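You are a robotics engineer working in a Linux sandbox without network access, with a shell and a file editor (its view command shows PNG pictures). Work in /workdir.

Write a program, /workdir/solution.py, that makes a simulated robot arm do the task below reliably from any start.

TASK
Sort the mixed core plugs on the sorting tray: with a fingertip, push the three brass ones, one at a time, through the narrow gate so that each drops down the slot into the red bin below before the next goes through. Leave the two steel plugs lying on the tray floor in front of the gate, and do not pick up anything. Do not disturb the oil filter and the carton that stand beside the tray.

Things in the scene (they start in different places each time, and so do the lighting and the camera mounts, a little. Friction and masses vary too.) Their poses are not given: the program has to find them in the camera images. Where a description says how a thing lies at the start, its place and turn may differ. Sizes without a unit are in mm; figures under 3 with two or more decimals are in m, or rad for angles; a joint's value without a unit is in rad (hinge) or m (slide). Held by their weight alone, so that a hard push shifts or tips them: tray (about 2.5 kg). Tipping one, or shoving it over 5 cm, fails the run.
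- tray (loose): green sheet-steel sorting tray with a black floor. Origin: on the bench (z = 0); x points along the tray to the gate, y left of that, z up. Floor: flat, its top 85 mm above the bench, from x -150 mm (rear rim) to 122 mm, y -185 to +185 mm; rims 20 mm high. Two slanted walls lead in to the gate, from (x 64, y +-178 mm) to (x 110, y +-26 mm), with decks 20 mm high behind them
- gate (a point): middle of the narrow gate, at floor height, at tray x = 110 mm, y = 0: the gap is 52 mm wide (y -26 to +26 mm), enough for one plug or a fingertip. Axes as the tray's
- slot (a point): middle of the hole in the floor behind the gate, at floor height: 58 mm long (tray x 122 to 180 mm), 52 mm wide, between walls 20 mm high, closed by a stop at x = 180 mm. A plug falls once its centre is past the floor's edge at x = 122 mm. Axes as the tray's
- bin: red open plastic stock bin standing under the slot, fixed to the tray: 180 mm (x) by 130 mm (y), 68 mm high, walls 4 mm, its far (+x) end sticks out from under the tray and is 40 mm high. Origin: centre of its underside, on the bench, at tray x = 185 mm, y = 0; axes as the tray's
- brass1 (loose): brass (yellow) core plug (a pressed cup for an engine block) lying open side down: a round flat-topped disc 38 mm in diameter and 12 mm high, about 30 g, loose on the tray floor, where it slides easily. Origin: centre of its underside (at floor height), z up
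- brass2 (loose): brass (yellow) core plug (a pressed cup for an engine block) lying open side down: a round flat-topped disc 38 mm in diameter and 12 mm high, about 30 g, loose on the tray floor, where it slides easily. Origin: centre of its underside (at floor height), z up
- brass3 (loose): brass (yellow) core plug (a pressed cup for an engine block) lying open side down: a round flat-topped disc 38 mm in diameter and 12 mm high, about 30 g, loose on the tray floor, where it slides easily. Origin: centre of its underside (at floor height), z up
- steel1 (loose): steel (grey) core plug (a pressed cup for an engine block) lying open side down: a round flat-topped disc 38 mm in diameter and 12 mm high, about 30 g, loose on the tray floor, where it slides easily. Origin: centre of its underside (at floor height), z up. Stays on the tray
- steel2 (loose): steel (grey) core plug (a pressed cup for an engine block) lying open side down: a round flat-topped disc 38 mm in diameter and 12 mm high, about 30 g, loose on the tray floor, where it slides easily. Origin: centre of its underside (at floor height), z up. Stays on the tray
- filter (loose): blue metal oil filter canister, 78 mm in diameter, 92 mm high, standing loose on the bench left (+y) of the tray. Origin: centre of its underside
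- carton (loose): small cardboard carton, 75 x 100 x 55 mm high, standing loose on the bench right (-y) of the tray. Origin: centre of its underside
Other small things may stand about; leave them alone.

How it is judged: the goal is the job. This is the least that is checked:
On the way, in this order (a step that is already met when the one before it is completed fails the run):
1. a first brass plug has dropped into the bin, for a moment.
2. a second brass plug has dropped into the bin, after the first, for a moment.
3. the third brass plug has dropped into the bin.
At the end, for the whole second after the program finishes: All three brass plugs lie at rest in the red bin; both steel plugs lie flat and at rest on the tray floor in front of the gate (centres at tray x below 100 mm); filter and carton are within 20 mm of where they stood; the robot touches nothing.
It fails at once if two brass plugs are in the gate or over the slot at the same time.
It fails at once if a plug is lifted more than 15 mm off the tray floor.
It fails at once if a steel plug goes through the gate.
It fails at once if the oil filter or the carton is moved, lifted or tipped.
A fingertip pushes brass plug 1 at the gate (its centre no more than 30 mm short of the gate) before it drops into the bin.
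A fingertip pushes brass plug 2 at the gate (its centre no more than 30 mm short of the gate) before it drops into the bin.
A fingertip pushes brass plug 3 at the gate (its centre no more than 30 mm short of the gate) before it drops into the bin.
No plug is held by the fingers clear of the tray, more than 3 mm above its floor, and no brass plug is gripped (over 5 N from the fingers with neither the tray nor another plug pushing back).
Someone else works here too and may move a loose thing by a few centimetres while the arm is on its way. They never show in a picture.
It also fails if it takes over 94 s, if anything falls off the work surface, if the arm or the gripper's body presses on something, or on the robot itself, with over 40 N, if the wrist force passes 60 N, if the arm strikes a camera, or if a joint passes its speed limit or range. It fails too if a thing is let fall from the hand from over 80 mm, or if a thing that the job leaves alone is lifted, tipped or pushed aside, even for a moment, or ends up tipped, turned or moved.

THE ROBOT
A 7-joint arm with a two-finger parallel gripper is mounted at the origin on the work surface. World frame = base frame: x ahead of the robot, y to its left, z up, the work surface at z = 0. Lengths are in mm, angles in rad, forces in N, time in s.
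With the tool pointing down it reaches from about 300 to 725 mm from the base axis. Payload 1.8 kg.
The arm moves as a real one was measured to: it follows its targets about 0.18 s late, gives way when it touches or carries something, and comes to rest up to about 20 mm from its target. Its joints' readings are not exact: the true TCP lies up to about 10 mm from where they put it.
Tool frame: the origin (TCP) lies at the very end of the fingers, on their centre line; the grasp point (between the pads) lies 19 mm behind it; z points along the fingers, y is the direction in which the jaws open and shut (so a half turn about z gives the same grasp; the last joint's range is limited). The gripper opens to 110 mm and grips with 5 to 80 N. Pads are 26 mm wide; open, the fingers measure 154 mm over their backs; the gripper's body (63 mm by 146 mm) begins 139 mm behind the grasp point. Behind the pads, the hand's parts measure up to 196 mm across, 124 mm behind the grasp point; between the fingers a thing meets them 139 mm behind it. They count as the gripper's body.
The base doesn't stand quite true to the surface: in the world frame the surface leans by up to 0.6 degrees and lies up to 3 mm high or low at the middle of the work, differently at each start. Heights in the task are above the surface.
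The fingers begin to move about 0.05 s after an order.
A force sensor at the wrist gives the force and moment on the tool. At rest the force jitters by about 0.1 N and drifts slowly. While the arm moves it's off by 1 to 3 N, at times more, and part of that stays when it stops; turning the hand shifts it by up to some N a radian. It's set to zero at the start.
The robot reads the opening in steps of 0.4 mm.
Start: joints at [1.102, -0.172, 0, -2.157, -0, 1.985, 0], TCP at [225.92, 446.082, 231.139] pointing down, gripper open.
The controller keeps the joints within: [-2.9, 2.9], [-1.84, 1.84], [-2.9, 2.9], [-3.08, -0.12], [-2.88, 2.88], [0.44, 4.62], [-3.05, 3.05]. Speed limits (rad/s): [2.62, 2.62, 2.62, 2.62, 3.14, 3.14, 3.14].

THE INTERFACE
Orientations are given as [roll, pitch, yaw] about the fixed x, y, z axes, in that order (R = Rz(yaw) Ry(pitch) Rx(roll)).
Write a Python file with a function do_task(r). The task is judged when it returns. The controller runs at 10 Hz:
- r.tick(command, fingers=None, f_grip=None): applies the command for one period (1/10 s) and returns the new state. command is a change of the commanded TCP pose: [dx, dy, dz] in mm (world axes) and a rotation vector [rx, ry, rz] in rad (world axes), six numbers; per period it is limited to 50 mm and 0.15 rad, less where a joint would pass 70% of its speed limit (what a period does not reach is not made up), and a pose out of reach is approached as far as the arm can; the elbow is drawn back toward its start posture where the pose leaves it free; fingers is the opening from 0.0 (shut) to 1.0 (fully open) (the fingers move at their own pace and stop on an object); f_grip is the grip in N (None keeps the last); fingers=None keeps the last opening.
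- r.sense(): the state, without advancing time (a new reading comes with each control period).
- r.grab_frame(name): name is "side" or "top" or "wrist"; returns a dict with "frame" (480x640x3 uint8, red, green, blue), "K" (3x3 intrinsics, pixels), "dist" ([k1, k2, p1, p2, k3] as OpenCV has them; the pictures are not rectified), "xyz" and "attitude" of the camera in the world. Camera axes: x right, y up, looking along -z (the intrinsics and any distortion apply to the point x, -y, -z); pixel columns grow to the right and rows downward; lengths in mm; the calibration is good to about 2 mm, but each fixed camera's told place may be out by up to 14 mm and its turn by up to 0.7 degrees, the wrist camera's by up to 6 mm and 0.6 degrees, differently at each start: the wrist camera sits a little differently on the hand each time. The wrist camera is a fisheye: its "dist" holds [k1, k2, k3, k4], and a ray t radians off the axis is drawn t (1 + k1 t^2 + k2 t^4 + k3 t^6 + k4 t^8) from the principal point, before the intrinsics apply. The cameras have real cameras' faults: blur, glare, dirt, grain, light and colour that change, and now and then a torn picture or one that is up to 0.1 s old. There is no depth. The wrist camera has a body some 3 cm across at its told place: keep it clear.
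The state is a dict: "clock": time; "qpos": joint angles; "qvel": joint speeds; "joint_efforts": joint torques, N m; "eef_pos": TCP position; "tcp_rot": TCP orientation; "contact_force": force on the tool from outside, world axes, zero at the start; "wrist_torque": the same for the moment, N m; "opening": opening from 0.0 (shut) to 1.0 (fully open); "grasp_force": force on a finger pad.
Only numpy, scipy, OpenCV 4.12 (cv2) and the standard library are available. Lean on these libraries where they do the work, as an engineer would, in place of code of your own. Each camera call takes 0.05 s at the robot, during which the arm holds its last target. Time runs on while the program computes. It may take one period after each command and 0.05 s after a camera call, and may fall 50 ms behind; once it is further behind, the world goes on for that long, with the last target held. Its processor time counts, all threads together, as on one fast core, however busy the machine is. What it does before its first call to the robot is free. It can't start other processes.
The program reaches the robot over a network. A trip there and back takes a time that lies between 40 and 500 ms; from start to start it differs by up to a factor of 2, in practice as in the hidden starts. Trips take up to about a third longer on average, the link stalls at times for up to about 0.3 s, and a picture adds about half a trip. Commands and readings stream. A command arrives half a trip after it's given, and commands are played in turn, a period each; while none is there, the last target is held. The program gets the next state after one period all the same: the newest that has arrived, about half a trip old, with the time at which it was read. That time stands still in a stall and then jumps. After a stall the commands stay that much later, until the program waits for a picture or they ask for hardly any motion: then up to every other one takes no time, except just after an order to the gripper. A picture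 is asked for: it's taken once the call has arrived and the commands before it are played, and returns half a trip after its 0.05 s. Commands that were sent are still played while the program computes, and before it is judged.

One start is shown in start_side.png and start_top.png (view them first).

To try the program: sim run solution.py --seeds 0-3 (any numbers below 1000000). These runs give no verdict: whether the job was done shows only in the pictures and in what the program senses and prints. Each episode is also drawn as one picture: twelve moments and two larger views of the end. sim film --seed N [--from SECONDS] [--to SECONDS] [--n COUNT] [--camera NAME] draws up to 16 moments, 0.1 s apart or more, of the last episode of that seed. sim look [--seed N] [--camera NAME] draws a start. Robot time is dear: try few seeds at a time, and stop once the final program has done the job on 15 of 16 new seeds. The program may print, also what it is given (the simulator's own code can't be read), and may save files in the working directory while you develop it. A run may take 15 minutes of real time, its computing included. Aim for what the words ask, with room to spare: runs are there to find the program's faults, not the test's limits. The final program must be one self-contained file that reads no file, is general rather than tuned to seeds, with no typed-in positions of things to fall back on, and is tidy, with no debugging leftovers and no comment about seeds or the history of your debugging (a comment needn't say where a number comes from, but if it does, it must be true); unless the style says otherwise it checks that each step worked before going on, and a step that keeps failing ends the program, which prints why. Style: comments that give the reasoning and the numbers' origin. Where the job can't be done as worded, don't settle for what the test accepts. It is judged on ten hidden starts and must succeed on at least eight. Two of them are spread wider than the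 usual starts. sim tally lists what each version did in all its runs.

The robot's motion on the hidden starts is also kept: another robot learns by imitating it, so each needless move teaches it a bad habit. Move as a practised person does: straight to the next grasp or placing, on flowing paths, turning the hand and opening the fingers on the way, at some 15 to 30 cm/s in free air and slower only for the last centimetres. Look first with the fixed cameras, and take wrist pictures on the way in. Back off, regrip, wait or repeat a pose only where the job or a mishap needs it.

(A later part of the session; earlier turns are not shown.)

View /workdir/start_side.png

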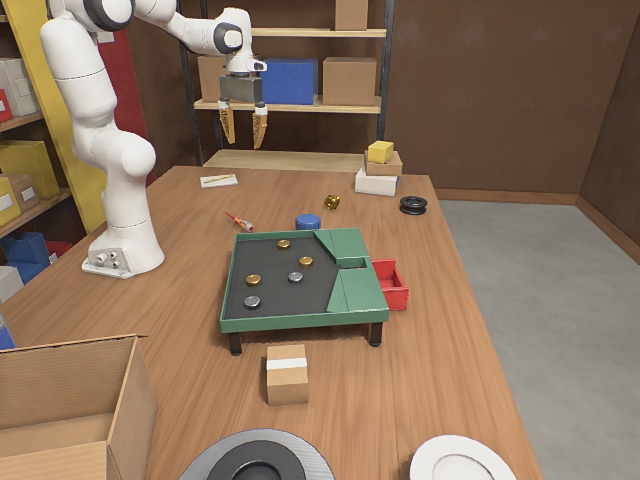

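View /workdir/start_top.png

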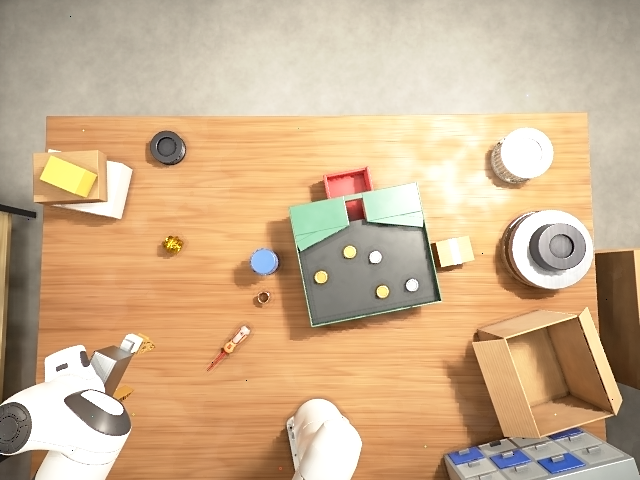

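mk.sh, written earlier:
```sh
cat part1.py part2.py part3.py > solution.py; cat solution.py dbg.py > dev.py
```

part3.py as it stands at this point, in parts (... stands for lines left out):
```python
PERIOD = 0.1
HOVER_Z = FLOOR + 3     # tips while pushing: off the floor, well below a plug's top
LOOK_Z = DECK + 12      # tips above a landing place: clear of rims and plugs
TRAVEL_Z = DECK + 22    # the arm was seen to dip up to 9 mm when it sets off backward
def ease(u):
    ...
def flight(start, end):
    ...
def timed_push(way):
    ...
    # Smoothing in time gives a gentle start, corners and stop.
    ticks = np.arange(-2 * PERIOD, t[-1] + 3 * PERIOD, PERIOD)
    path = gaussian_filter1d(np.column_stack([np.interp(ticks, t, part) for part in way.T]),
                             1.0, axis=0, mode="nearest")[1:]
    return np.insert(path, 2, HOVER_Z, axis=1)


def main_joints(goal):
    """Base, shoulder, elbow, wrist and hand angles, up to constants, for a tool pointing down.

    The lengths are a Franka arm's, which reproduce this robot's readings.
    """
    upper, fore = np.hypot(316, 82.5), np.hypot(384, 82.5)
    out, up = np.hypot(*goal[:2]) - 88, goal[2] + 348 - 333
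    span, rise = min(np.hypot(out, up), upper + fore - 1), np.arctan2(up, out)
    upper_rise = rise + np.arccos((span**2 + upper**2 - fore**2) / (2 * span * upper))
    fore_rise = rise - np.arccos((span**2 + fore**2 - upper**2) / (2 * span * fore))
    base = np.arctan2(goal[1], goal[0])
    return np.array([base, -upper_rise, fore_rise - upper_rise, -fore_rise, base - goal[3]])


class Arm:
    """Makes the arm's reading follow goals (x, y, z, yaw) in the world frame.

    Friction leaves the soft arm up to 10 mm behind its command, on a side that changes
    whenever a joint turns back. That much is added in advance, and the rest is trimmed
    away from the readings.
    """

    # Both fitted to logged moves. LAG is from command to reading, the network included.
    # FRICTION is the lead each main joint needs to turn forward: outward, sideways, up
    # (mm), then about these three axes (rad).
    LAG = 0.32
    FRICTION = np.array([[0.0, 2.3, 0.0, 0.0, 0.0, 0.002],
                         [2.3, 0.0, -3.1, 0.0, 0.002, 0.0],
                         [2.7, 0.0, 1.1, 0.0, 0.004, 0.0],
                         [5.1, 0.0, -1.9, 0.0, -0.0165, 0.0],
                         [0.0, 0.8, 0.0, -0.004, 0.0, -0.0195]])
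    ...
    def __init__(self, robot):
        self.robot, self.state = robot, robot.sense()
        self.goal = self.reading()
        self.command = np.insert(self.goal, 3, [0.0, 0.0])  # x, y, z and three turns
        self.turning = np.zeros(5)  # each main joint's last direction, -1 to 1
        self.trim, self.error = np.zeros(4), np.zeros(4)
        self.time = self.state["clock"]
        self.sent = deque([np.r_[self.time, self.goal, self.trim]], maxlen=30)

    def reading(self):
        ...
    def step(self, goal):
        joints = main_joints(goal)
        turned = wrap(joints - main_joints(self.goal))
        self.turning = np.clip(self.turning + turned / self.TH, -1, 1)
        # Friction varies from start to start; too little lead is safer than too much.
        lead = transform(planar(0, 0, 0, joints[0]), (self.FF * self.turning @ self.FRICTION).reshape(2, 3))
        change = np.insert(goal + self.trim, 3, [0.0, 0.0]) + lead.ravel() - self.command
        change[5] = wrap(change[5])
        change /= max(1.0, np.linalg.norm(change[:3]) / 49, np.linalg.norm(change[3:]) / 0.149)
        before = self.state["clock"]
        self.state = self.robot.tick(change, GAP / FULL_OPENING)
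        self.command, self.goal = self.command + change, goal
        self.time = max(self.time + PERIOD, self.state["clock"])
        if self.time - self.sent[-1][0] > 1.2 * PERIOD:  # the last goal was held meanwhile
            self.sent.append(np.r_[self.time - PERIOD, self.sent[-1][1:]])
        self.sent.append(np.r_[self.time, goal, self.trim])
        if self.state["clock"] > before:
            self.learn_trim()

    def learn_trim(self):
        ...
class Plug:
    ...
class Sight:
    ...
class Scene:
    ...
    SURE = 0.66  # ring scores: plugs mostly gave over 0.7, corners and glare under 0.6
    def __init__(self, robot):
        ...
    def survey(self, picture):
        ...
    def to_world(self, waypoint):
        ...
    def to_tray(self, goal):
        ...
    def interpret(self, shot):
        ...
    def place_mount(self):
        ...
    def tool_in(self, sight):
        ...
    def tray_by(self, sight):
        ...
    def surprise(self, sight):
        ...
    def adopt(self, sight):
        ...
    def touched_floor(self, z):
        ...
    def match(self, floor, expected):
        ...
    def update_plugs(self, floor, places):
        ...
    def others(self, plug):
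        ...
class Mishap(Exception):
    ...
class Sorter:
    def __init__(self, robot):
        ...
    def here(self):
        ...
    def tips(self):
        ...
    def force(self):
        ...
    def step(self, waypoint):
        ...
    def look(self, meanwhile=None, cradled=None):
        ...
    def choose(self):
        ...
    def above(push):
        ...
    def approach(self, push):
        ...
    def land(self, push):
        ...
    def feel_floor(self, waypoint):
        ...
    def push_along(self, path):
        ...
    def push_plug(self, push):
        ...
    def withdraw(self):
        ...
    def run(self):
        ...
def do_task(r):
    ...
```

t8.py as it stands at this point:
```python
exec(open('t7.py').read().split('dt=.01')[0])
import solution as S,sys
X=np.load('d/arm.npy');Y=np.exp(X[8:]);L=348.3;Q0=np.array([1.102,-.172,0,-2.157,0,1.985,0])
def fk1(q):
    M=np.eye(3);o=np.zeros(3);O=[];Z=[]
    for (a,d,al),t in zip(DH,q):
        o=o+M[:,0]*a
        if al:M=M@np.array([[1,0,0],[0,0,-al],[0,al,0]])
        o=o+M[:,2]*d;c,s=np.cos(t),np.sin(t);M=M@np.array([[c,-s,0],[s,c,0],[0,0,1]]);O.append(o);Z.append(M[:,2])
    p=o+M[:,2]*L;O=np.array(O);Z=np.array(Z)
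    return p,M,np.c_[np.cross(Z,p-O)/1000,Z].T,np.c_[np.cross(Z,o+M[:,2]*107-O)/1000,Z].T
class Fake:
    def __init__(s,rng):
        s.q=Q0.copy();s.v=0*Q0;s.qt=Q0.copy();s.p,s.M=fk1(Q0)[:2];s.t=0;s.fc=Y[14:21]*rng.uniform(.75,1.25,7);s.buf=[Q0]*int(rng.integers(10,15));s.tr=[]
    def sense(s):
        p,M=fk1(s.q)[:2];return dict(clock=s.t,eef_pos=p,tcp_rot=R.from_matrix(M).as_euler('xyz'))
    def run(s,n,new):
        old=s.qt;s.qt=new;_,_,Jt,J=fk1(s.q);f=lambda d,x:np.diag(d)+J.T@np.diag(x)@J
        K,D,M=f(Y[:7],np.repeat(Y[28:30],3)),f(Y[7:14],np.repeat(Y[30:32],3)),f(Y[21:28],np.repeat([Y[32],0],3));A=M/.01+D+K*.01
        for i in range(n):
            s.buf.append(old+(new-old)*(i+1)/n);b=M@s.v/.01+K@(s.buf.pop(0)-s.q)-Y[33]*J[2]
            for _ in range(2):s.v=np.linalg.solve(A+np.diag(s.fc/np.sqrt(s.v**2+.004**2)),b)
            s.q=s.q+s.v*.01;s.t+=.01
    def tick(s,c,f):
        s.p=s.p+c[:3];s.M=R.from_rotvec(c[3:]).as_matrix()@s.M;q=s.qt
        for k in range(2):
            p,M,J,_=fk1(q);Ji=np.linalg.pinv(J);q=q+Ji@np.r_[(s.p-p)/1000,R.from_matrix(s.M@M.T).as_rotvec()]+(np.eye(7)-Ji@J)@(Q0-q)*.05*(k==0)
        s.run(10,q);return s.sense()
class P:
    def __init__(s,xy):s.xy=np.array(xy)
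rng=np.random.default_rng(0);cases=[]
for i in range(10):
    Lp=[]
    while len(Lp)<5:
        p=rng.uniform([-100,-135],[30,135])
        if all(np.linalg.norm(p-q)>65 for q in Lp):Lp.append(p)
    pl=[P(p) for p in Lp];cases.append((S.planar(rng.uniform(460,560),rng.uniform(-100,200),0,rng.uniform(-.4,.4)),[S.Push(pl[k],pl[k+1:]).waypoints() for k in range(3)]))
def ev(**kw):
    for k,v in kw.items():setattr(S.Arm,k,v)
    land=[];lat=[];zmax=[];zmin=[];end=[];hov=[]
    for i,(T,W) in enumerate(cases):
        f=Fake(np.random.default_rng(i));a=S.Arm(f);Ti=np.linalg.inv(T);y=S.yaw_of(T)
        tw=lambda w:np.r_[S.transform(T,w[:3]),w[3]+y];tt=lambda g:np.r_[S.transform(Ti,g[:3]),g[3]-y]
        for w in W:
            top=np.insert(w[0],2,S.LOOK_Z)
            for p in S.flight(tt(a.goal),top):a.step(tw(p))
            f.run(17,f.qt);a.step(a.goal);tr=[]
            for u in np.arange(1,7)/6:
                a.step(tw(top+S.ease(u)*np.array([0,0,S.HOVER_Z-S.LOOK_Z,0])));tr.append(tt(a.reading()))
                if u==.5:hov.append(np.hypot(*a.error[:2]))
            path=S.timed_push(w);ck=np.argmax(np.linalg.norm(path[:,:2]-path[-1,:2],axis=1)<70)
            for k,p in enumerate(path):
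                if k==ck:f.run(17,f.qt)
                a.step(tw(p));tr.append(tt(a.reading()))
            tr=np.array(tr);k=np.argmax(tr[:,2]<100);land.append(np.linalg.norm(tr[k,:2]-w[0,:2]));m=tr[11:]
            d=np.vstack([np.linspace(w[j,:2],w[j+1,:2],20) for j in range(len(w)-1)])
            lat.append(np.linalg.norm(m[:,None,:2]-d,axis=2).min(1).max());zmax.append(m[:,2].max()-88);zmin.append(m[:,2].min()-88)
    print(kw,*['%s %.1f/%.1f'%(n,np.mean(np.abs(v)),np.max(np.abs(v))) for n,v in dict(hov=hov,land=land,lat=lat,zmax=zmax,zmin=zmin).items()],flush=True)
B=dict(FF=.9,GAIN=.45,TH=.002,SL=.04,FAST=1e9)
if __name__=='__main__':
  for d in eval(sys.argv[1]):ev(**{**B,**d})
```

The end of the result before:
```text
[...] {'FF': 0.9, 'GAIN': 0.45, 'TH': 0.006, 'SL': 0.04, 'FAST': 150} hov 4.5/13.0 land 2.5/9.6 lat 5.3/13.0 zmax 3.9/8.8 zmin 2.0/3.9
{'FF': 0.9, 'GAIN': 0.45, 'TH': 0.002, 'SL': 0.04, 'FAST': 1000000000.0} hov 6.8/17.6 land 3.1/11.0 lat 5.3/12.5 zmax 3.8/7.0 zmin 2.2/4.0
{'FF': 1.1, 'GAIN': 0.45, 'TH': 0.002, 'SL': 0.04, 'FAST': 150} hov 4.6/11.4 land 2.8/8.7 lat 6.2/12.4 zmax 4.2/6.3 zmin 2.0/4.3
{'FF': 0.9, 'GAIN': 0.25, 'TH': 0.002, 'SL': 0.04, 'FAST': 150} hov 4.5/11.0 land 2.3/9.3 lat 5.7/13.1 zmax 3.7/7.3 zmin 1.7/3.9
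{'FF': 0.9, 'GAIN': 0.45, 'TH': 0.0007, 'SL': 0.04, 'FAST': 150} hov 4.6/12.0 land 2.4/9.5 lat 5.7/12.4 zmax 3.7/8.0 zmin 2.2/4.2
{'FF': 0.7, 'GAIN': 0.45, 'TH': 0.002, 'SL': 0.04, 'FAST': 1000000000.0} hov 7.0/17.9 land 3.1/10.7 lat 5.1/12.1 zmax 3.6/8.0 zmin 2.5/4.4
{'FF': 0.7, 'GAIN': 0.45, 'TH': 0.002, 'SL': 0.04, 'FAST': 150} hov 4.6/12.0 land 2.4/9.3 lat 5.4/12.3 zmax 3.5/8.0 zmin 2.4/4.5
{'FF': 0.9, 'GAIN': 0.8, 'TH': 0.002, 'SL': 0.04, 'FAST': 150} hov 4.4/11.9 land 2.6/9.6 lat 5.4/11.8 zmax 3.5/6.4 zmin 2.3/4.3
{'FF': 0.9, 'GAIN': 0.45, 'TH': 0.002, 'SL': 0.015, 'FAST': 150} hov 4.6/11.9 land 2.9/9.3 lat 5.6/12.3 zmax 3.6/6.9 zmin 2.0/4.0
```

```bash
cd /workdir; cat > t9.py <<'E'
from t8 import *
np.set_printoptions(linewidth=200,formatter={'float':lambda x:'%5.1f'%x})
cases[:]=cases[1:2];o=S.Arm.step
def st(a,g):
    o(a,g);b=np.arctan2(g[1],g[0]);Rm=S.planar(0,0,0,-b)[:3,:3]
    print(np.r_[np.hypot(*g[:2]),b*500,g[2]].round(),Rm@a.error[:3],Rm@a.trim[:3],a.turning,a.robot.v*10,(a.robot.qt-a.robot.q)[4]*1000//1)
S.Arm.step=st;ev(**{**B,'FAST':100})
E
python3 t9.py | sed -n 22,150p
```

```text
[434.0 229.0 137.0] [  1.2  -0.3   2.3] [  0.9   1.3   4.1] [ -1.0   1.0  -1.0   1.0   1.0] [ -2.8   1.2  -0.8  -0.9  -0.2   2.0   7.1] -21.0
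[435.0 218.0 130.0] [  1.3  -0.7   2.2] [  1.0   1.3   4.2] [ -1.0   1.0  -1.0   1.0   1.0] [ -2.5   1.4  -0.8  -0.7  -0.1   1.9   6.5] -20.0
[437.0 208.0 125.0] [  1.1   0.2   2.7] [  1.0   1.3   4.4] [ -1.0   1.0  -1.0   1.0   1.0] [ -2.1   1.5  -0.8  -0.5  -0.1   1.8   5.8] -19.0
[438.0 201.0 121.0] [  1.2  -0.3   2.5] [  1.1   1.3   4.6] [ -1.0   1.0  -1.0   1.0   1.0] [ -1.8   1.5  -0.8  -0.3  -0.1   1.6   5.0] -19.0
[438.0 197.0 118.0] [  1.2  -0.8   2.2] [  1.2   1.2   4.8] [ -1.0   1.0  -1.0   1.0   1.0] [ -1.4   1.4  -0.7  -0.1  -0.1   1.4   4.1] -18.0
[438.0 195.0 117.0] [  1.2  -0.6   2.4] [  1.4   1.1   5.2] [ -1.0   1.0  -1.0   1.0   1.0] [ -1.0   1.2  -0.6  -0.1  -0.0   1.1   3.1] -18.0
[438.0 195.0 117.0] [  1.7  -2.4   1.4] [  2.1   0.1   5.6] [ -1.0   1.0  -1.0   1.0   1.0] [ -0.1   0.2  -0.1  -0.0  -0.0   0.2   0.7] -17.0
[438.0 195.0 115.0] [  1.8  -2.7   1.2] [  2.5  -0.6   5.8] [ -1.0   1.0  -1.0   1.0   1.0] [ -0.0   0.0  -0.0  -0.0  -0.0   0.1   0.4] -17.0
[438.0 195.0 109.0] [  1.6  -2.3   1.3] [  2.6  -0.8   6.0] [ -1.0   1.0  -1.0   1.0   1.0] [ -0.0   0.0  -0.1  -0.0  -0.0   0.1   0.4] -16.0
[438.0 195.0 102.0] [  1.5  -1.8   1.6] [  2.7  -0.8   6.3] [ -1.0   1.0  -1.0   1.0   1.0] [ -0.0   0.1  -0.1  -0.0  -0.0   0.1   0.5] -16.0
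[438.0 195.0  96.0] [  1.4  -1.1   1.2] [  3.0  -0.8   6.5] [ -1.0   1.0  -1.0   1.0   1.0] [ -0.0   0.5  -0.2  -0.1  -0.0   0.6   0.3] -15.0
[438.0 195.0  90.0] [  0.6  -0.2  -0.0] [  3.0  -0.7   6.2] [ -1.0   1.0  -1.0   1.0   1.0] [  0.0   0.9  -0.2  -0.4  -0.0   1.5   0.1] -14.0
[438.0 195.0  88.0] [ -0.3   0.6  -0.3] [  2.8  -0.5   6.0] [ -1.0   1.0  -1.0   1.0   1.0] [  0.0   1.3  -0.2  -0.6  -0.0   1.9   0.1] -14.0
[438.0 194.0  88.0] [ -0.9   1.3  -0.6] [  2.4  -0.2   5.9] [ -1.0   1.0  -1.0   1.0   0.2] [  0.1   1.3  -0.2  -0.5  -0.0   1.7   0.1] -12.0
[438.0 190.0  88.0] [ -1.0   1.8  -0.8] [  2.2   0.4   5.8] [ -1.0   0.7  -1.0   1.0  -1.0] [  0.2   1.0  -0.3  -0.3  -0.0   1.1   0.0] -10.0
[438.0 181.0  88.0] [ -0.9   2.4  -0.7] [  2.2   1.0   5.7] [ -1.0   0.3  -1.0   1.0  -1.0] [  0.3   0.5  -0.5  -0.1  -0.0   0.5  -0.0] -15.0
[438.0 168.0  88.0] [ -0.7   3.1   0.0] [  2.1   1.8   5.9] [ -1.0  -0.3  -1.0   1.0  -1.0] [  0.3   0.0  -0.8  -0.1  -0.0   0.1  -0.3] -22.0
[437.0 154.0  88.0] [ -0.7   2.2   0.3] [  2.0   2.0   6.0] [ -1.0  -1.0  -1.0   1.0  -1.0] [ -0.0  -0.0  -1.2  -0.1  -0.1   0.1  -1.4] -30.0
[437.0 141.0  88.0] [ -0.8   1.5   0.5] [  1.8   2.0   6.0] [ -1.0  -1.0  -1.0   1.0  -1.0] [ -0.1  -0.1  -1.8  -0.1  -0.4   0.1  -2.7] -36.0
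[436.0 130.0  88.0] [ -0.9   0.3   0.3] [  1.6   2.0   6.0] [ -1.0  -1.0  -1.0   1.0  -1.0] [ -0.5  -0.4  -1.9  -0.2  -0.9   0.1  -4.3] -37.0
[436.0 120.0  88.0] [ -0.9   0.3  -0.2] [  1.5   2.1   6.0] [ -1.0  -1.0  -1.0   1.0  -1.0] [ -0.7  -0.5  -2.0  -0.3  -0.8   0.1  -6.4] -36.0
[436.0 113.0  88.0] [ -0.6  -0.4  -0.7] [  1.4   2.0   5.8] [ -1.0  -1.0  -1.0   1.0  -1.0] [ -0.6  -0.5  -2.0  -0.4  -0.7   0.1  -7.9] -35.0
[436.0 106.0  88.0] [ -0.2   0.0  -1.1] [  1.4   2.1   5.5] [ -1.0  -0.8  -0.8   1.0  -1.0] [ -0.4  -0.5  -1.8  -0.4  -0.6   0.1  -8.5] -33.0
[437.0 101.0  88.0] [  0.3   0.4  -1.4] [  1.6   2.2   5.2] [ -1.0  -0.3  -0.2   0.9  -1.0] [ -0.1  -0.4  -1.6  -0.3  -0.5   0.1  -8.6] -28.0
[437.0  95.0  88.0] [  0.6   0.9  -1.4] [  1.7   2.6   4.9] [ -1.0   0.6   0.7   0.9  -1.0] [ -0.0  -0.1  -1.4  -0.1  -0.3   0.1  -8.6] -19.0
[438.0  90.0  88.0] [  0.4   0.7  -1.3] [  1.7   2.6   4.7] [ -1.0   1.0   1.0   0.8  -1.0] [  0.0   0.0  -1.3   0.0  -0.1   0.2  -8.9] -18.0
[440.0  85.0  88.0] [  0.1   0.5  -1.2] [  1.6   2.6   4.6] [ -1.0   1.0   1.0   0.6  -1.0] [  0.1   0.0  -1.3   0.0  -0.0   0.2  -9.0] -20.0
[441.0  80.0  88.0] [ -0.1   0.6  -1.1] [  1.5   2.7   4.4] [ -1.0   1.0   1.0   0.4  -1.0] [  0.2   0.0  -1.3   0.1  -0.1   0.2  -8.8] -22.0
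[444.0  76.0  88.0] [  0.2   0.1  -1.0] [  1.6   2.7   4.2] [ -1.0   1.0   1.0   0.0  -1.0] [  0.3   0.0  -1.3   0.1  -0.1   0.1  -8.7] -22.0
[447.0  71.0  88.0] [  0.9  -0.5  -1.0] [  2.0   2.5   4.0] [ -1.0   1.0   1.0  -0.5  -1.0] [  0.4   0.1  -1.3   0.2  -0.1   0.1  -8.6] -21.0
[452.0  66.0  88.0] [  1.6  -0.7  -1.2] [  2.4   2.3   3.8] [ -1.0   1.0   1.0  -1.0  -1.0] [  0.4   0.1  -1.3   0.3  -0.1   0.0  -8.6] -18.0
[458.0  62.0  88.0] [  2.3  -1.2  -1.6] [  2.9   2.0   3.4] [ -1.0   1.0   1.0  -1.0  -1.0] [  0.4   0.3  -1.3   0.5  -0.1   0.0  -8.7] -11.0
[466.0  58.0  88.0] [  2.7  -1.4  -2.0] [  3.5   1.8   2.9] [ -1.0   1.0   1.0  -1.0  -1.0] [  0.4   0.7  -1.3   0.9  -0.0   0.0  -8.8] 0.0
[477.0  55.0  88.0] [  2.3  -0.5  -2.6] [  3.7   1.9   2.4] [ -1.0   1.0   1.0  -1.0  -1.0] [  0.4   1.1  -1.3   1.3  -0.0   0.0  -8.7] 18.0
[488.0  53.0  88.0] [  1.9   0.6  -3.2] [  3.8   2.3   1.8] [ -1.0   1.0   1.0  -1.0  -1.0] [  0.4   1.7  -1.3   1.9   0.0   0.0  -8.4] 38.0
[500.0  52.0  88.0] [  1.4   2.5  -3.8] [  3.9   2.9   1.2] [ -1.0   1.0   1.0  -1.0  -1.0] [  0.4   2.3  -1.1   2.5   0.2   0.0  -7.4] 60.0
[512.0  51.0  88.0] [  1.1   3.2  -4.2] [  4.0   3.3   0.8] [ -1.0   1.0   1.0  -1.0  -1.0] [  0.3   2.9  -0.8   3.1   1.9   0.0  -6.2] 73.0
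[523.0  51.0  88.0] [ -0.3   1.8  -4.0] [  3.9   3.4   0.5] [ -0.9   1.0   1.0  -1.0   1.0] [  0.2   3.5  -0.4   3.6   2.4  -0.0  -4.7] 63.0
[534.0  52.0  88.0] [  0.0  -0.0  -3.1] [  3.9   3.2   0.2] [ -0.6   1.0   1.0  -1.0   1.0] [  0.2   3.8  -0.1   3.8   1.9  -0.0  -1.6] 59.0
[543.0  52.0  88.0] [  0.4  -1.4   1.1] [  4.0   2.9   0.5] [ -0.1   1.0   1.0  -1.0   1.0] [  0.2   2.8  -0.0   2.6   0.5  -0.0  -0.0] 39.0
[551.0  53.0  88.0] [ -1.7  -0.4   3.1] [  3.2   2.9   1.9] [  0.3   1.0   1.0  -1.0   1.0] [  0.0   1.8  -0.0   1.7   0.6  -0.0   0.0] 50.0
[559.0  53.0  88.0] [ -2.7  -1.1   4.0] [  2.7   2.7   2.5] [  0.8   1.0   1.0  -1.0   1.0] [  0.0   1.7  -0.1   1.9   1.7  -0.2   0.0] 48.0
[565.0  53.0  88.0] [ -2.0  -2.5   3.8] [  2.4   2.1   3.0] [  1.0   1.0   1.0  -1.0   1.0] [  0.0   1.8  -0.1   2.4   1.7  -0.8   0.5] 42.0
[572.0  53.0  88.0] [ -2.0  -3.2   2.9] [  2.3   1.3   3.2] [  0.6   1.0   1.0  -1.0   1.0] [  0.0   1.9  -0.1   2.7   1.1  -1.2   2.3] 40.0
[578.0  52.0  88.0] [ -1.9  -3.2   1.6] [  1.9   0.7   3.3] [ -0.3   1.0   1.0  -1.0   1.0] [  0.0   1.9  -0.1   2.7   0.9  -1.3   3.0] 41.0
[585.0  51.0  88.0] [ -1.6  -2.9   0.4] [  1.6   0.4   3.1] [ -1.0   1.0   1.0  -1.0   1.0] [ -0.0   1.9  -0.3   2.7   1.1  -1.1   2.1] 41.0
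[591.0  49.0  88.0] [ -2.3  -1.8  -0.2] [  1.0   0.4   3.0] [ -1.0   1.0   1.0  -1.0  -0.2] [ -0.2   1.9  -0.4   2.5   1.1  -0.9   0.7] 42.0
[597.0  48.0  88.0] [ -1.6  -0.1  -0.4] [  0.9   0.7   2.9] [ -1.0   1.0   1.0  -1.0  -1.0] [ -0.6   1.9  -0.1   2.4   0.9  -0.7   0.0] 42.0
[601.0  47.0  88.0] [ -1.5   2.0  -0.4] [  0.7   1.5   2.9] [ -1.0   1.0   1.0  -1.0  -1.0] [ -0.8   1.8   0.0   2.3   0.7  -0.7  -0.0] 41.0
[604.0  47.0  88.0] [ -0.9   4.0  -0.2] [  0.7   2.6   2.9] [ -1.0   1.0   1.0  -1.0  -1.0] [ -0.7   1.7   0.0   2.2   0.7  -0.7  -0.2] 37.0
[604.0  47.0  88.0] [ -0.1   5.0   0.0] [  0.8   3.8   2.9] [ -1.0   1.0   1.0  -1.0  -1.0] [ -0.5   1.5   0.0   1.9   0.6  -0.6  -0.2] 31.0
[604.0  47.0  88.0] [ -0.1   5.4   0.3] [  0.8   4.8   3.1] [ -1.0   1.0   1.0  -1.0  -1.0] [ -0.3   1.1   0.1   1.4   0.3  -0.4  -0.1] 26.0
[604.0  47.0  92.0] [ -0.3   5.1   0.7] [  0.6   5.5   3.3] [ -1.0  -1.0   1.0  -1.0  -1.0] [ -0.1   0.7   0.1   0.9   0.1  -0.3  -0.1] 10.0
[604.0  47.0 101.0] [ -1.0   4.2   0.9] [  0.2   6.0   3.5] [ -1.0  -1.0   1.0  -1.0  -1.0] [  0.0   0.1   0.1   0.4   0.0  -0.2  -0.0] 1.0
[604.0  47.0 112.0] [ -1.3   3.2  -0.6] [ -0.1   6.4   3.0] [ -1.0  -1.0   1.0  -1.0  -1.0] [  0.0  -0.3   0.0   0.3   0.0  -0.6  -0.0] -9.0
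[599.0  49.0 122.0] [ -1.2   1.8  -1.4] [ -0.2   6.4   2.4] [  1.0  -1.0  -1.0  -1.0   1.0] [  0.1  -0.8  -0.0   0.6  -0.0  -1.6  -0.0] -39.0
[583.0  57.0 127.0] [ -0.9  -0.8  -0.6] [ -0.1   5.9   2.5] [  1.0  -1.0  -1.0   1.0   1.0] [  0.4  -1.5  -0.1   0.4  -0.0  -1.6   0.1] -64.0
[560.0  69.0 127.0] [  0.2  -5.5   0.2] [  0.1   4.9   2.7] [  1.0  -1.0  -1.0   1.0   1.0] [  1.5  -2.3  -0.4  -0.8  -1.6  -0.5   3.8] -99.0
[534.0  84.0 127.0] [ -0.1  -8.3   2.5] [  0.3   3.8   3.2] [  1.0  -1.0  -1.0   1.0   1.0] [  2.3  -3.5  -0.3  -2.9  -3.5  -0.0   7.3] -118.0
[508.0 100.0 126.0] [ -4.0  -6.3   4.8] [  0.4   3.7   3.2] [  1.0  -1.0  -1.0   1.0   1.0] [  3.0  -5.0  -0.0  -5.2  -4.5   0.0  10.1] -122.0
[486.0 117.0 122.0] [ -3.6  -5.2   2.7] [  0.4   3.7   3.2] [  1.0  -1.0  -1.0   1.0   1.0] [  3.4  -6.4   0.2  -7.0  -4.7   0.0  11.6] -107.0
[470.0 129.0 119.0] [ -3.5  -3.6   2.2] [  0.5   3.6   3.2] [  1.0  -1.0  -1.0   1.0   1.0] [  2.7  -7.2   1.2  -8.0  -4.1   0.2  11.8] -79.0
[464.0 134.0 117.0] [ -2.7  -4.0   2.0] [  0.5   3.6   3.3] [  1.0  -1.0  -1.0   1.0   1.0] [  1.7  -6.9   2.2  -8.0  -2.8   0.8  10.5] -50.0
[464.0 134.0 117.0] [ -0.7  -6.4  -1.0] [  0.2   0.8   2.8] [  1.0  -1.0  -1.0   1.0   1.0] [  0.0  -2.5   0.6  -3.0  -0.1   0.8   1.6] -22.0
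[464.0 134.0 115.0] [  4.5  -8.8  -0.4] [  2.4  -1.9   2.8] [  1.0   0.8  -1.0   1.0   1.0] [ -0.0  -1.1  -0.0  -1.3  -0.0   0.5   0.3] -10.0
[464.0 134.0 109.0] [  5.6  -8.7  -0.0] [  4.1  -3.3   3.0] [  1.0   1.0  -1.0   1.0   1.0] [ -0.2  -0.0  -0.0  -0.3  -0.0   0.5   0.0] -2.0
[464.0 134.0 102.0] [  4.7  -7.4   1.0] [  4.6  -3.5   3.6] [  1.0   1.0  -1.0   1.0   1.0] [ -0.4   0.4  -0.0  -0.2  -0.0   0.8   0.0] 5.0
[464.0 134.0  96.0] [  2.9  -5.1   1.7] [  4.0  -3.7   4.0] [  1.0   1.0  -1.0   1.0   1.0] [ -0.4   1.0  -0.1  -0.1   0.0   1.4   0.0] 10.0
[464.0 134.0  90.0] [  0.7  -2.6   1.5] [  3.5  -3.9   4.1] [  1.0   1.0  -1.0   1.0   1.0] [ -0.3   1.5  -0.1  -0.2   0.0   1.8  -0.0] 13.0
[464.0 134.0  88.0] [ -1.1  -0.5   1.0] [  3.3  -3.8   4.1] [  1.0   1.0  -1.0   1.0   1.0] [ -0.2   1.6  -0.0  -0.3   0.0   1.9  -0.0] 14.0
[465.0 133.0  88.0] [ -2.0   1.0   0.8] [  3.0  -3.3   4.2] [  0.5   1.0  -0.1   0.9   0.4] [ -0.1   1.4  -0.0  -0.4   0.0   1.6  -0.0] 21.0
[468.0 131.0  88.0] [ -2.0   2.1   0.5] [  2.6  -2.6   4.3] [ -1.0   1.0   1.0   0.3  -1.0] [ -0.1   1.0  -0.0  -0.1   0.0   0.7  -0.1] 36.0
[474.0 125.0  88.0] [ -1.7   3.2   0.9] [  2.4  -1.7   4.7] [ -1.0   1.0   1.0  -1.0  -1.0] [ -0.2   0.4  -0.1   0.1   0.1   0.1  -1.3] 44.0
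[483.0 117.0  88.0] [ -1.9   4.9   0.9] [  2.0  -0.4   4.8] [ -1.0   1.0   1.0  -1.0  -1.0] [ -0.4   0.3  -0.5   0.5   1.0  -0.0  -3.0] 51.0
[492.0 109.0  88.0] [ -0.4   4.4  -0.1] [  2.2   0.2   4.6] [ -1.0   1.0   1.0  -1.0  -1.0] [ -0.6   0.7  -0.7   1.1   1.1  -0.0  -2.9] 53.0
[501.0 102.0  88.0] [  0.0   4.3  -1.5] [  2.3   0.5   4.3] [ -1.0   1.0   1.0  -1.0  -1.0] [ -0.6   1.3  -0.8   1.8   1.2  -0.1  -2.6] 58.0
[510.0  94.0  88.0] [  1.0   3.1  -2.7] [  2.4   0.8   4.0] [ -1.0   1.0   1.0  -1.0  -1.0] [ -0.7   2.0  -0.8   2.4   1.4  -0.1  -2.5] 60.0
[520.0  87.0  88.0] [  0.3   2.7  -3.2] [  2.4   1.0   3.6] [ -1.0   1.0   1.0  -1.0  -1.0] [ -0.7   2.5  -0.8   2.8   1.6  -0.2  -2.7] 61.0
[529.0  81.0  88.0] [  0.0   2.0  -3.0] [  2.4   1.3   3.3] [ -1.0   1.0   1.0  -1.0  -1.0] [ -0.8   2.9  -0.7   3.1   1.7  -0.3  -3.1] 60.0
[538.0  75.0  88.0] [ -0.4   1.8  -2.4] [  2.3   1.5   3.1] [ -1.0   1.0   1.0  -1.0  -1.0] [ -0.8   3.0  -0.6   3.2   1.6  -0.3  -3.6] 57.0
[546.0  69.0  88.0] [  0.3   1.7  -0.1] [  2.3   1.8   3.1] [ -1.0   1.0   1.0  -1.0  -1.0] [ -0.6   2.0  -0.2   2.1   0.3  -0.3  -1.7] 35.0
[553.0  65.0  88.0] [ -2.5   3.8   0.9] [  1.2   3.3   3.6] [ -1.0   1.0   1.0  -1.0  -1.0] [ -0.3   1.3  -0.0   1.3   0.1  -0.3  -1.5] 43.0
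[559.0  61.0  88.0] [ -2.4   3.2   1.2] [  0.9   3.6   3.8] [ -1.0   1.0   1.0  -1.0  -1.0] [ -0.5   1.2  -0.0   1.5   0.8  -0.4  -3.5] 43.0
[565.0  57.0  88.0] [ -1.8   1.8   0.8] [  0.7   3.6   3.8] [ -1.0   1.0   1.0  -1.0  -1.0] [ -0.8   1.3  -0.0   1.8   1.1  -0.4  -5.1] 38.0
[570.0  55.0  88.0] [ -1.0   1.2   0.2] [  0.9   3.5   3.7] [ -1.0   1.0   1.0  -1.0  -1.0] [ -0.9   1.4  -0.0   1.8   0.7  -0.4  -5.7] 35.0
[576.0  53.0  88.0] [ -0.4   1.3  -0.4] [  0.8   3.9   3.5] [ -1.0   1.0   1.0  -1.0  -1.0] [ -0.9   1.4   0.0   1.8   0.6  -0.3  -5.9] 38.0
[582.0  51.0  88.0] [ -0.8   2.1  -0.8] [  0.5   4.6   3.4] [ -1.0   1.0   1.0  -1.0  -1.0] [ -0.8   1.4   0.0   1.8   0.7  -0.4  -4.8] 41.0
[589.0  50.0  88.0] [ -0.8   2.3  -0.9] [  0.2   5.1   3.2] [ -1.0   1.0   1.0  -1.0  -1.0] [ -0.7   1.5   0.0   2.0   0.8  -0.5  -3.1] 43.0
[595.0  49.0  88.0] [ -1.1   2.6  -0.9] [  0.0   5.5   3.0] [ -1.0   1.0   1.0  -1.0  -1.0] [ -0.5   1.7   0.0   2.1   0.8  -0.6  -1.8] 43.0
[600.0  47.0  88.0] [ -0.7   2.2  -0.9] [  0.0   5.7   2.9] [ -1.0   1.0   1.0  -1.0  -1.0] [ -0.4   1.7   0.1   2.2   0.8  -0.7  -1.2] 41.0
[603.0  47.0  88.0] [ -0.3   1.5  -0.7] [  0.1   5.9   2.8] [ -1.0   1.0   1.0  -1.0  -1.0] [ -0.4   1.7   0.1   2.3   0.8  -0.7  -1.1] 38.0
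[604.0  47.0  88.0] [ -0.4   1.0  -0.4] [ -0.0   5.9   2.8] [ -1.0   1.0   1.0  -1.0  -1.0] [ -0.4   1.6   0.1   2.1   0.6  -0.6  -0.9] 33.0
[604.0  47.0  88.0] [  0.1   0.6   0.0] [  0.1   6.0   2.9] [ -1.0   1.0   1.0  -1.0  -1.0] [ -0.3   1.3   0.1   1.7   0.4  -0.5  -0.5] 28.0
[604.0  47.0  92.0] [  0.2   0.6   0.6] [  0.1   6.1   3.2] [ -1.0  -1.0   1.0  -1.0  -1.0] [ -0.2   0.9   0.1   1.1   0.2  -0.3  -0.2] 11.0
[604.0  47.0 101.0] [ -0.2   0.7   0.9] [  0.0   6.3   3.4] [ -1.0  -1.0   1.0  -1.0  -1.0] [ -0.0   0.3   0.0   0.5   0.0  -0.2  -0.1] 3.0
[604.0  47.0 111.0] [ -0.5   0.3  -0.6] [ -0.2   6.3   2.9] [ -1.0  -1.0   1.0  -1.0  -1.0] [  0.0  -0.2  -0.0   0.4   0.0  -0.6  -0.0] -5.0
[602.0  49.0 121.0] [ -0.5  -0.6  -1.4] [ -0.3   5.9   2.3] [  1.0  -1.0   1.0  -1.0   1.0] [  0.0  -0.7  -0.0   0.7  -0.0  -1.6  -0.0] -21.0
[595.0  57.0 127.0] [ -0.2  -2.4  -0.7] [ -0.1   5.3   2.3] [  1.0  -1.0  -1.0  -1.0   1.0] [  0.2  -1.2  -0.1   1.0  -0.0  -2.3   0.0] -44.0
[583.0  71.0 127.0] [  0.3  -6.6  -0.7] [  0.2   4.2   2.4] [  1.0  -1.0  -1.0   1.0   1.0] [  1.0  -1.8  -0.3   0.2  -0.1  -1.7   2.3] -59.0
[569.0  89.0 127.0] [ -3.0  -6.5   5.1] [ -0.0   3.7   3.0] [  1.0  -1.0  -1.0   1.0   1.0] [  1.9  -2.2  -0.2  -1.1  -1.8  -0.1   5.5] -71.0
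[554.0 111.0 127.0] [ -6.0  -5.8   3.8] [  0.0   3.6   3.1] [  1.0  -1.0  -1.0   1.0   1.0] [  2.8  -2.6   0.0  -2.5  -2.2   0.0   8.1] -75.0
[539.0 136.0 127.0] [ -7.8  -3.3   2.5] [  0.1   3.6   3.1] [  1.0  -1.0  -1.0   1.0   1.0] [  3.6  -3.1   0.2  -3.6  -2.4   0.0  10.3] -75.0
[526.0 162.0 126.0] [ -7.0  -4.1   2.4] [  0.3   3.6   3.1] [  1.0  -1.0  -1.0   1.0   1.0] [  3.8  -3.6   0.9  -4.2  -2.5   0.0  12.1] -66.0
[514.0 188.0 125.0] [ -6.7  -4.3   2.7] [  0.4   3.5   3.1] [  1.0  -1.0  -1.0   1.0   1.0] [  3.7  -3.9   1.8  -4.5  -2.1   0.0  13.1] -53.0
[506.0 212.0 122.0] [ -7.0  -3.2   2.7] [  0.5   3.5   3.1] [  1.0  -1.0  -1.0   1.0   1.0] [  3.4  -3.9   2.4  -4.4  -1.5   0.0  13.2] -40.0
[499.0 232.0 120.0] [ -6.3  -3.0   2.1] [  0.6   3.5   3.1] [  1.0  -1.0  -1.0   1.0   1.0] [  2.9  -3.4   2.7  -4.0  -0.8   0.1  12.4] -29.0
[496.0 245.0 118.0] [ -4.7  -3.3   0.9] [  0.7   3.4   3.1] [  1.0  -1.0  -1.0   1.0   1.0] [  2.4  -2.7   2.7  -3.4  -0.3   0.2  10.9] -23.0
[495.0 250.0 117.0] [ -2.8  -3.9  -0.2] [  0.7   3.3   3.1] [  1.0  -1.0  -1.0   1.0   1.0] [  1.8  -1.9   2.3  -2.7  -0.1   0.6   8.7] -21.0
[495.0 250.0 117.0] [  2.1  -9.2   0.7] [  1.6  -0.8   3.4] [  1.0  -1.0  -1.0   1.0   1.0] [  0.2  -0.3   0.2  -0.6  -0.0   0.4   1.2] -20.0
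[495.0 250.0 115.0] [  2.7  -9.4   1.2] [  2.5  -3.1   3.8] [  1.0   0.7  -1.0   1.0   1.0] [ -0.1  -0.1  -0.0  -0.2  -0.0   0.2   0.2] -11.0
[495.0 250.0 109.0] [  2.7  -8.7   1.4] [  2.9  -4.1   4.2] [  1.0   1.0  -1.0   1.0   1.0] [ -0.2   0.0  -0.0  -0.1  -0.0   0.2   0.0] -6.0
[495.0 250.0 102.0] [  2.3  -6.9   1.9] [  2.9  -3.9   4.5] [  1.0   1.0  -1.0   1.0   1.0] [ -0.4   0.2  -0.1  -0.1  -0.0   0.3   0.0] -2.0
[495.0 250.0  96.0] [  1.5  -4.3   2.0] [  3.0  -4.2   4.9] [  1.0   1.0  -1.0   1.0   1.0] [ -0.4   0.6  -0.1  -0.2  -0.0   1.0   0.0] 2.0
[495.0 250.0  90.0] [  0.2  -2.0   1.3] [  2.8  -4.5   5.0] [  1.0   1.0  -1.0   1.0   1.0] [ -0.3   1.0  -0.0  -0.4   0.0   1.6  -0.0] 5.0
[495.0 250.0  88.0] [ -0.8  -0.4   0.8] [  2.6  -4.5   5.0] [  1.0   1.0  -1.0   1.0   1.0] [ -0.1   1.3  -0.0  -0.5   0.0   1.8  -0.0] 6.0
[495.0 249.0  88.0] [ -1.2   0.6   0.5] [  2.3  -4.0   5.0] [  0.4   1.0  -0.6   0.9   0.7] [ -0.0   1.2  -0.0  -0.4   0.0   1.5  -0.0] 8.0
[496.0 247.0  88.0] [ -1.2   1.5   0.3] [  2.1  -3.5   5.1] [ -1.0   1.0   1.0   0.5   1.0] [ -0.0   0.9  -0.0  -0.2   0.0   0.8  -0.0] 14.0
[499.0 242.0  88.0] [ -0.9   2.5   0.8] [  2.1  -2.8   5.4] [ -1.0   1.0   1.0  -0.3   1.0] [ -0.1   0.4  -0.1   0.0   0.0   0.1  -0.0] 18.0
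[501.0 239.0  88.0] [ -1.1   4.2   0.9] [  1.9  -1.6   5.6] [ -1.0   1.0   1.0  -1.0   1.0] [ -0.3   0.2  -0.3   0.3   0.0   0.0  -0.0] 25.0
[504.0 238.0  88.0] [ -0.9   4.2   0.1] [  1.7  -0.8   5.4] [ -1.0   1.0   1.0  -1.0   1.0] [ -0.4   0.3  -0.6   0.5   0.1  -0.0   0.0] 34.0
[506.0 237.0  88.0] [ -1.2   5.2  -0.9] [  1.4   0.4   4.9] [ -1.0   1.0   1.0  -1.0   1.0] [ -0.4   0.5  -0.7   0.8   1.0  -0.1   1.7] 38.0
[509.0 235.0  88.0] [ -1.5   5.7  -1.5] [  1.1   1.6   4.5] [ -1.0   1.0   1.0  -1.0   1.0] [ -0.2   0.7  -0.5   1.0   0.9  -0.3   4.6] 40.0
[511.0 232.0  88.0] [ -1.7   5.8  -1.7] [  0.7   2.8   4.2] [ -1.0   1.0   1.0  -1.0   1.0] [ -0.0   0.8  -0.3   1.0   0.9  -0.4   6.2] 42.0
[512.0 227.0  88.0] [ -1.7   4.8  -1.4] [  0.4   3.4   4.1] [ -1.0   1.0   1.0  -1.0   1.0] [ -0.0   0.9  -0.3   1.0   1.0  -0.3   6.7] 42.0
[512.0 219.0  88.0] [ -1.8   3.8  -0.8] [ -0.0   3.7   4.1] [ -1.0   1.0   1.0  -1.0   1.0] [ -0.0   0.8  -0.5   0.9   1.0  -0.2   6.5] 37.0
[511.0 209.0  88.0] [ -1.5   3.2  -0.1] [ -0.3   4.2   4.2] [ -1.0  -0.6  -1.0  -0.6  -1.0] [ -0.0   0.7  -0.9   0.7   0.8  -0.2   5.6] 17.0
[509.0 198.0  88.0] [ -0.9   3.7   0.5] [ -0.4   5.1   4.4] [ -1.0  -1.0  -1.0   0.2  -1.0] [ -0.2   0.1  -1.2   0.0   0.2  -0.0   2.5] 5.0
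[508.0 186.0  88.0] [  0.0   3.3   0.7] [ -0.4   5.4   4.5] [ -1.0  -1.0  -1.0   0.8  -1.0] [ -0.6  -0.1  -1.3  -0.3   0.0  -0.0  -0.0] -1.0
[506.0 174.0  88.0] [  0.1   0.6   1.0] [ -0.5   5.2   4.6] [ -1.0  -1.0  -1.0   1.0  -1.0] [ -0.9  -0.4  -1.1  -0.5  -0.0   0.0  -1.3] -6.0
```

```bash
cd /workdir; python3 - <<'E'
s=open('part3.py').read()
a=s.index("def main_joints");b=s.index("class Arm:")
s=s[:a]+'''def jacobian(state):
    """The TCP's motion (m, rad) per joint turn, with a Franka arm's link lengths."""
    links = ((0, 333, 0), (0, 0, -1), (0, 316, 1), (82.5, 0, 1), (-82.5, 384, -1), (0, 0, 1), (88, 0, 1))
    frame, columns = np.eye(4), []
    for (length, offset, twist), angle in zip(links, state["qpos"]):
        frame = frame @ pose([length, 0, 0], Rotation.from_euler("x", twist * np.pi / 2))
        frame = frame @ planar(0, 0, offset, angle)
        axis, lever = frame[:3, 2], (state["eef_pos"] - frame[:3, 3]) / 1000
        columns.append(np.r_[np.cross(axis, lever), axis])
    return np.array(columns).T


'''+s[b:]
a=s.index("    FRICTION = np");b=s.index("    GAIN=")
s=s[:a]+'''    FRICTION = np.array([[0.0, 1.0, 0.0, 0.0, 0.0, 0.001],
                         [2.3, 0.0, -3.1, 0.0, 0.002, 0.0],
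                         [0.0, 1.3, 0.0, 0.0, 0.0, 0.001],
                         [2.7, 0.0, 1.1, 0.0, 0.004, 0.0],
                         [0.0, 4.2, 0.0, 0.0144, 0.0, -0.0057],
                         [5.1, 0.0, -1.9, 0.0, -0.0165, 0.0],
                         [0.0, 0.8, 0.0, -0.004, 0.0, -0.0195]])
    VZ=0.03
'''+s[b:]
s=s.replace("np.zeros(5)  # each main joint's","np.zeros(7)  # each joint's").replace("each main joint","each joint")
a=s.index("        joints = main_joints(goal)");b=s.index("        change = np.insert(goal")
s=s[:a]+'''        move = goal - self.goal
        turned = np.linalg.pinv(jacobian(self.state)) @ np.r_[move[:3] / 1000, 0, 0, wrap(move[3])]
        self.turning = np.clip(self.turning + turned / self.TH, -1, 1)
        # Friction varies from start to start; too little lead is safer than too much.
        outward = planar(0, 0, 0, np.arctan2(goal[1], goal[0]))
        lead = transform(outward, (self.FF * self.turning @ self.FRICTION).reshape(2, 3))
        # The wrist lags less than the big joints, which lifts the tips on the way out.
        lead[0, 2] -= self.VZ * (move[:3] @ outward[:3, 0]) / PERIOD
'''+s[b:]
open('part3.py','w').write(s)
E
sh mk.sh; sed -i 's/return dict(clock=s.t,/return dict(qpos=s.q,clock=s.t,/; s/FAST=1e9)/FAST=120,VZ=.03)/' t8.py
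export OMP_NUM_THREADS=1; python3 t8.py "[dict(FF=0,VZ=0),dict(FF=0),{}]" & python3 t8.py "[dict(VZ=0),dict(VZ=.02),dict(VZ=.045)]" & python3 t8.py "[dict(TH=.005),dict(TH=.0007),dict(FF=.7)]" & python3 t8.py "[dict(GAIN=.25),dict(GAIN=.7),dict(FF=1.1)]"; wait
```

```text
{'FF': 0, 'GAIN': 0.45, 'TH': 0.002, 'SL': 0.04, 'FAST': 120, 'VZ': 0} hov 5.8/10.2 land 3.5/8.8 lat 5.9/10.9 zmax 3.3/7.7 zmin 3.6/5.7
{'FF': 0.9, 'GAIN': 0.45, 'TH': 0.002, 'SL': 0.04, 'FAST': 120, 'VZ': 0} hov 3.1/7.6 land 2.6/6.6 lat 5.3/13.2 zmax 3.6/4.9 zmin 1.7/4.1
{'FF': 0.9, 'GAIN': 0.25, 'TH': 0.002, 'SL': 0.04, 'FAST': 120, 'VZ': 0.03} hov 3.1/7.1 land 2.5/7.7 lat 5.7/14.4 zmax 1.7/3.7 zmin 1.9/4.2
{'FF': 0.9, 'GAIN': 0.45, 'TH': 0.005, 'SL': 0.04, 'FAST': 120, 'VZ': 0.03} hov 3.3/7.4 land 3.0/7.1 lat 5.7/14.0 zmax 2.0/3.4 zmin 1.9/4.7
{'FF': 0, 'GAIN': 0.45, 'TH': 0.002, 'SL': 0.04, 'FAST': 120, 'VZ': 0.03} hov 6.0/10.3 land 3.5/9.1 lat 5.9/11.2 zmax 1.8/5.6 zmin 4.0/5.6
{'FF': 0.9, 'GAIN': 0.45, 'TH': 0.002, 'SL': 0.04, 'FAST': 120, 'VZ': 0.02} hov 3.2/8.5 land 2.6/6.6 lat 5.3/13.3 zmax 2.2/4.1 zmin 1.8/4.2
{'FF': 0.9, 'GAIN': 0.7, 'TH': 0.002, 'SL': 0.04, 'FAST': 120, 'VZ': 0.03} hov 3.4/10.0 land 2.6/5.9 lat 5.2/12.9 zmax 2.1/3.7 zmin 1.9/4.3
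{'FF': 0.9, 'GAIN': 0.45, 'TH': 0.0007, 'SL': 0.04, 'FAST': 120, 'VZ': 0.03} hov 3.4/9.6 land 2.2/6.1 lat 5.2/12.6 zmax 1.9/3.5 zmin 1.9/3.8
{'FF': 0.9, 'GAIN': 0.45, 'TH': 0.002, 'SL': 0.04, 'FAST': 120, 'VZ': 0.045} hov 3.4/9.7 land 2.6/8.5 lat 5.4/13.5 zmax 2.2/3.7 zmin 2.2/4.4
{'FF': 0.9, 'GAIN': 0.45, 'TH': 0.002, 'SL': 0.04, 'FAST': 120, 'VZ': 0.03} hov 3.3/8.9 land 2.6/8.5 lat 5.4/13.4 zmax 2.0/3.7 zmin 1.9/4.3
{'FF': 1.1, 'GAIN': 0.45, 'TH': 0.002, 'SL': 0.04, 'FAST': 120, 'VZ': 0.03} hov 3.1/8.1 land 3.6/10.5 lat 6.2/14.0 zmax 2.3/3.8 zmin 1.7/4.2
{'FF': 0.7, 'GAIN': 0.45, 'TH': 0.002, 'SL': 0.04, 'FAST': 120, 'VZ': 0.03} hov 3.8/9.2 land 2.1/4.9 lat 5.1/13.1 zmax 1.9/3.8 zmin 2.4/4.4
```

```bash
cd /workdir; sed -e 's/^            lat.append/            print(ck-5,np.linalg.norm(m[:,None,:2]-d,axis=2).min(1).round().astype(int).tolist(),np.degrees(w[[0,20,40,60,75],2]).round());lat.append/' t8.py > t10.py; python3 t10.py "[dict(FF=.8,TH=.001)]"
```

```text
6 [8, 9, 9, 8, 6, 3, 5, 8, 7, 5, 2, 1, 1, 2, 2, 1, 2, 1, 1, 1, 2, 2, 2] [29. 31. 30. 15.  6.]
14 [7, 8, 9, 8, 7, 6, 5, 5, 4, 4, 3, 2, 0, 2, 8, 10, 9, 7, 4, 2, 1, 1, 2, 3, 5, 3, 2, 1, 1, 2] [43. 35. 36. 31. 13.]
7 [1, 1, 1, 1, 0, 0, 1, 0, 1, 2, 2, 2, 1, 0, 0, 0, 0, 0, 0, 0, 1, 2, 3, 3, 3, 3, 2] [-54. -54. -51. -41. -12.]
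21 [1, 1, 1, 1, 1, 1, 1, 1, 0, 0, 1, 1, 1, 1, 1, 2, 4, 7, 9, 9, 8, 4, 3, 4, 5, 4, 2, 0, 2, 3, 3, 3, 3, 2] [-62. -54. -11.  14.   8.]
5 [2, 2, 1, 1, 0, 0, 0, 0, 0, 0, 0, 0, 2, 1, 1, 1, 1, 1] [-18. -18. -17. -13.  -5.]
18 [3, 1, 0, 1, 1, 3, 4, 2, 1, 3, 4, 5, 4, 2, 0, 1, 1, 0, 2, 2, 3, 3, 2, 2, 2, 2, 2, 2, 2, 3, 2, 1] [-31. -61. -39. -23.  -6.]
6 [8, 9, 9, 7, 4, 1, 6, 8, 7, 4, 2, 1, 1, 2, 2, 2, 3, 4, 4] [22. 22. 19. 11.  3.]
10 [1, 1, 0, 0, 0, 1, 1, 1, 1, 1, 0, 0, 1, 1, 1, 0, 0, 1, 0, 1, 1, 1, 2, 2, 2] [-40. -40. -40. -34. -12.]
9 [2, 1, 1, 1, 1, 1, 1, 1, 1, 1, 2, 1, 0, 0, 0, 0, 0, 1, 1, 2, 2, 1] [-12. -12. -12.  -9.  -3.]
10 [5, 6, 5, 3, 0, 2, 4, 4, 3, 2, 2, 2, 3, 4, 5, 3, 2, 1, 0, 0, 0, 0, 0, 0, 0, 1, 3, 2, 2, 2, 3, 4, 5] [ 3.  9. 37. 52. 26.]
16 [6, 6, 4, 3, 2, 0, 1, 2, 2, 2, 2, 2, 2, 2, 2, 2, 4, 4, 3, 4, 4, 4, 4, 2, 0, 1, 1, 1, 1, 0, 1, 3, 4, 4, 4, 3, 2, 1] [ 27.   2. -17. -45. -40.]
1 [2, 1, 0, 1, 1, 2, 2, 2, 2, 1, 1, 1, 1, 1] [-0. -0. -0.  0.  0.]
16 [0, 0, 0, 1, 1, 0, 0, 2, 3, 4, 5, 4, 4, 3, 3, 2, 1, 0, 0, 0, 1, 2, 1, 0, 1, 1, 2, 2, 1] [-57. -28. -25. -19.  -5.]
8 [1, 1, 1, 1, 0, 1, 1, 1, 1, 1, 0, 0, 2, 2, 1, 1, 1, 1, 1, 1, 2, 3, 3, 2, 2, 1, 1] [-84. -73. -59. -34.  -8.]
8 [3, 2, 2, 1, 1, 1, 0, 0, 1, 2, 3, 3, 2, 2, 1, 1, 2, 0, 1, 2, 2, 4] [33. 33. 30. 20.  6.]
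15 [1, 1, 1, 1, 0, 1, 0, 1, 2, 3, 3, 4, 3, 2, 1, 0, 0, 0, 1, 1, 1, 1, 1, 3, 3, 3, 3, 3, 2, 1] [-43. -25. -28. -31. -14.]
13 [5, 5, 6, 7, 7, 5, 4, 2, 0, 1, 2, 3, 3, 5, 6, 5, 3, 3, 3, 3, 2, 2, 1, 1, 2, 2] [41. 24. 14.  5. -1.]
7 [9, 10, 8, 6, 3, 1, 0, 4, 5, 5, 4, 2, 1, 1, 2, 3, 2, 2, 2, 3, 4] [31. 31. 28. 17.  5.]
6 [6, 6, 5, 3, 2, 1, 3, 4, 4, 3, 3, 2, 2, 2, 2, 2, 1, 1, 1, 2, 1, 1, 3, 4, 4] [52. 49. 37. 22.  6.]
10 [2, 2, 2, 1, 0, 0, 0, 0, 0, 0, 0, 0, 0, 0, 0, 2, 2, 1, 0, 1, 1, 1, 2, 2, 2, 2, 2, 2, 2, 1] [-29. -40. -44. -38. -15.]
22 [1, 1, 2, 2, 1, 1, 0, 0, 0, 1, 1, 1, 1, 0, 1, 3, 4, 5, 5, 5, 6, 5, 2, 1, 2, 3, 2, 1, 1, 1, 1, 1, 0, 0, 1, 0, 1, 3, 4, 4] [-58.  -2.  23.  40.  26.]
21 [2, 3, 2, 2, 1, 0, 1, 2, 2, 2, 2, 2, 1, 1, 1, 4, 6, 6, 7, 6, 5, 1, 0, 1, 2, 3, 2, 1, 1, 1, 2, 1, 1, 1] [-71. -57. -28.   4.   7.]
4 [0, 0, 0, 0, 1, 1, 0, 0, 0, 0, 0, 1, 2, 2, 2, 2, 1, 1] [-30. -30. -27. -19.  -5.]
7 [0, 1, 1, 1, 1, 1, 1, 1, 1, 1, 1, 0, 0, 0, 0, 0, 0, 0, 0, 1, 1, 3, 4, 4, 3, 3, 2] [-66. -66. -59. -31.  -8.]
14 [2, 2, 2, 1, 1, 1, 0, 0, 0, 0, 0, 2, 4, 5, 4, 3, 4, 6, 7, 8, 7, 5, 3, 1, 0, 1, 3, 3, 2, 2, 3, 3, 2] [-27. -27.  -8.  28.  28.]
9 [11, 13, 13, 12, 10, 8, 6, 3, 0, 7, 9, 8, 5, 3, 0, 1, 1, 0, 1, 1, 2, 3, 4, 3, 3, 3, 3, 3] [42. 43. 42. 39. 25.]
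1 [1, 1, 1, 0, 1, 0, 1, 1, 0, 1, 1, 1, 1, 1, 1] [-14. -15. -15. -14.  -6.]
3 [3, 4, 4, 0, 1, 1, 0, 0, 0, 0, 0, 1, 1, 1, 1, 1] [2. 2. 2. 2. 1.]
5 [3, 2, 1, 0, 1, 2, 3, 4, 4, 3, 2, 0, 1, 1, 1, 0, 1, 2, 2, 2, 2, 3, 4, 4] [62. 57. 42. 22.  5.]
4 [0, 0, 0, 1, 1, 1, 1, 1, 1, 0, 0, 0, 0, 0, 0, 0, 1, 4, 3, 3, 2, 2, 1] [-57. -53. -35. -19.  -5.]
{'FF': 0.8, 'GAIN': 0.45, 'TH': 0.001, 'SL': 0.04, 'FAST': 120, 'VZ': 0.03} hov 3.5/9.8 land 2.1/5.5 lat 5.2/13.0 zmax 1.9/3.6 zmin 2.2/4.3
```

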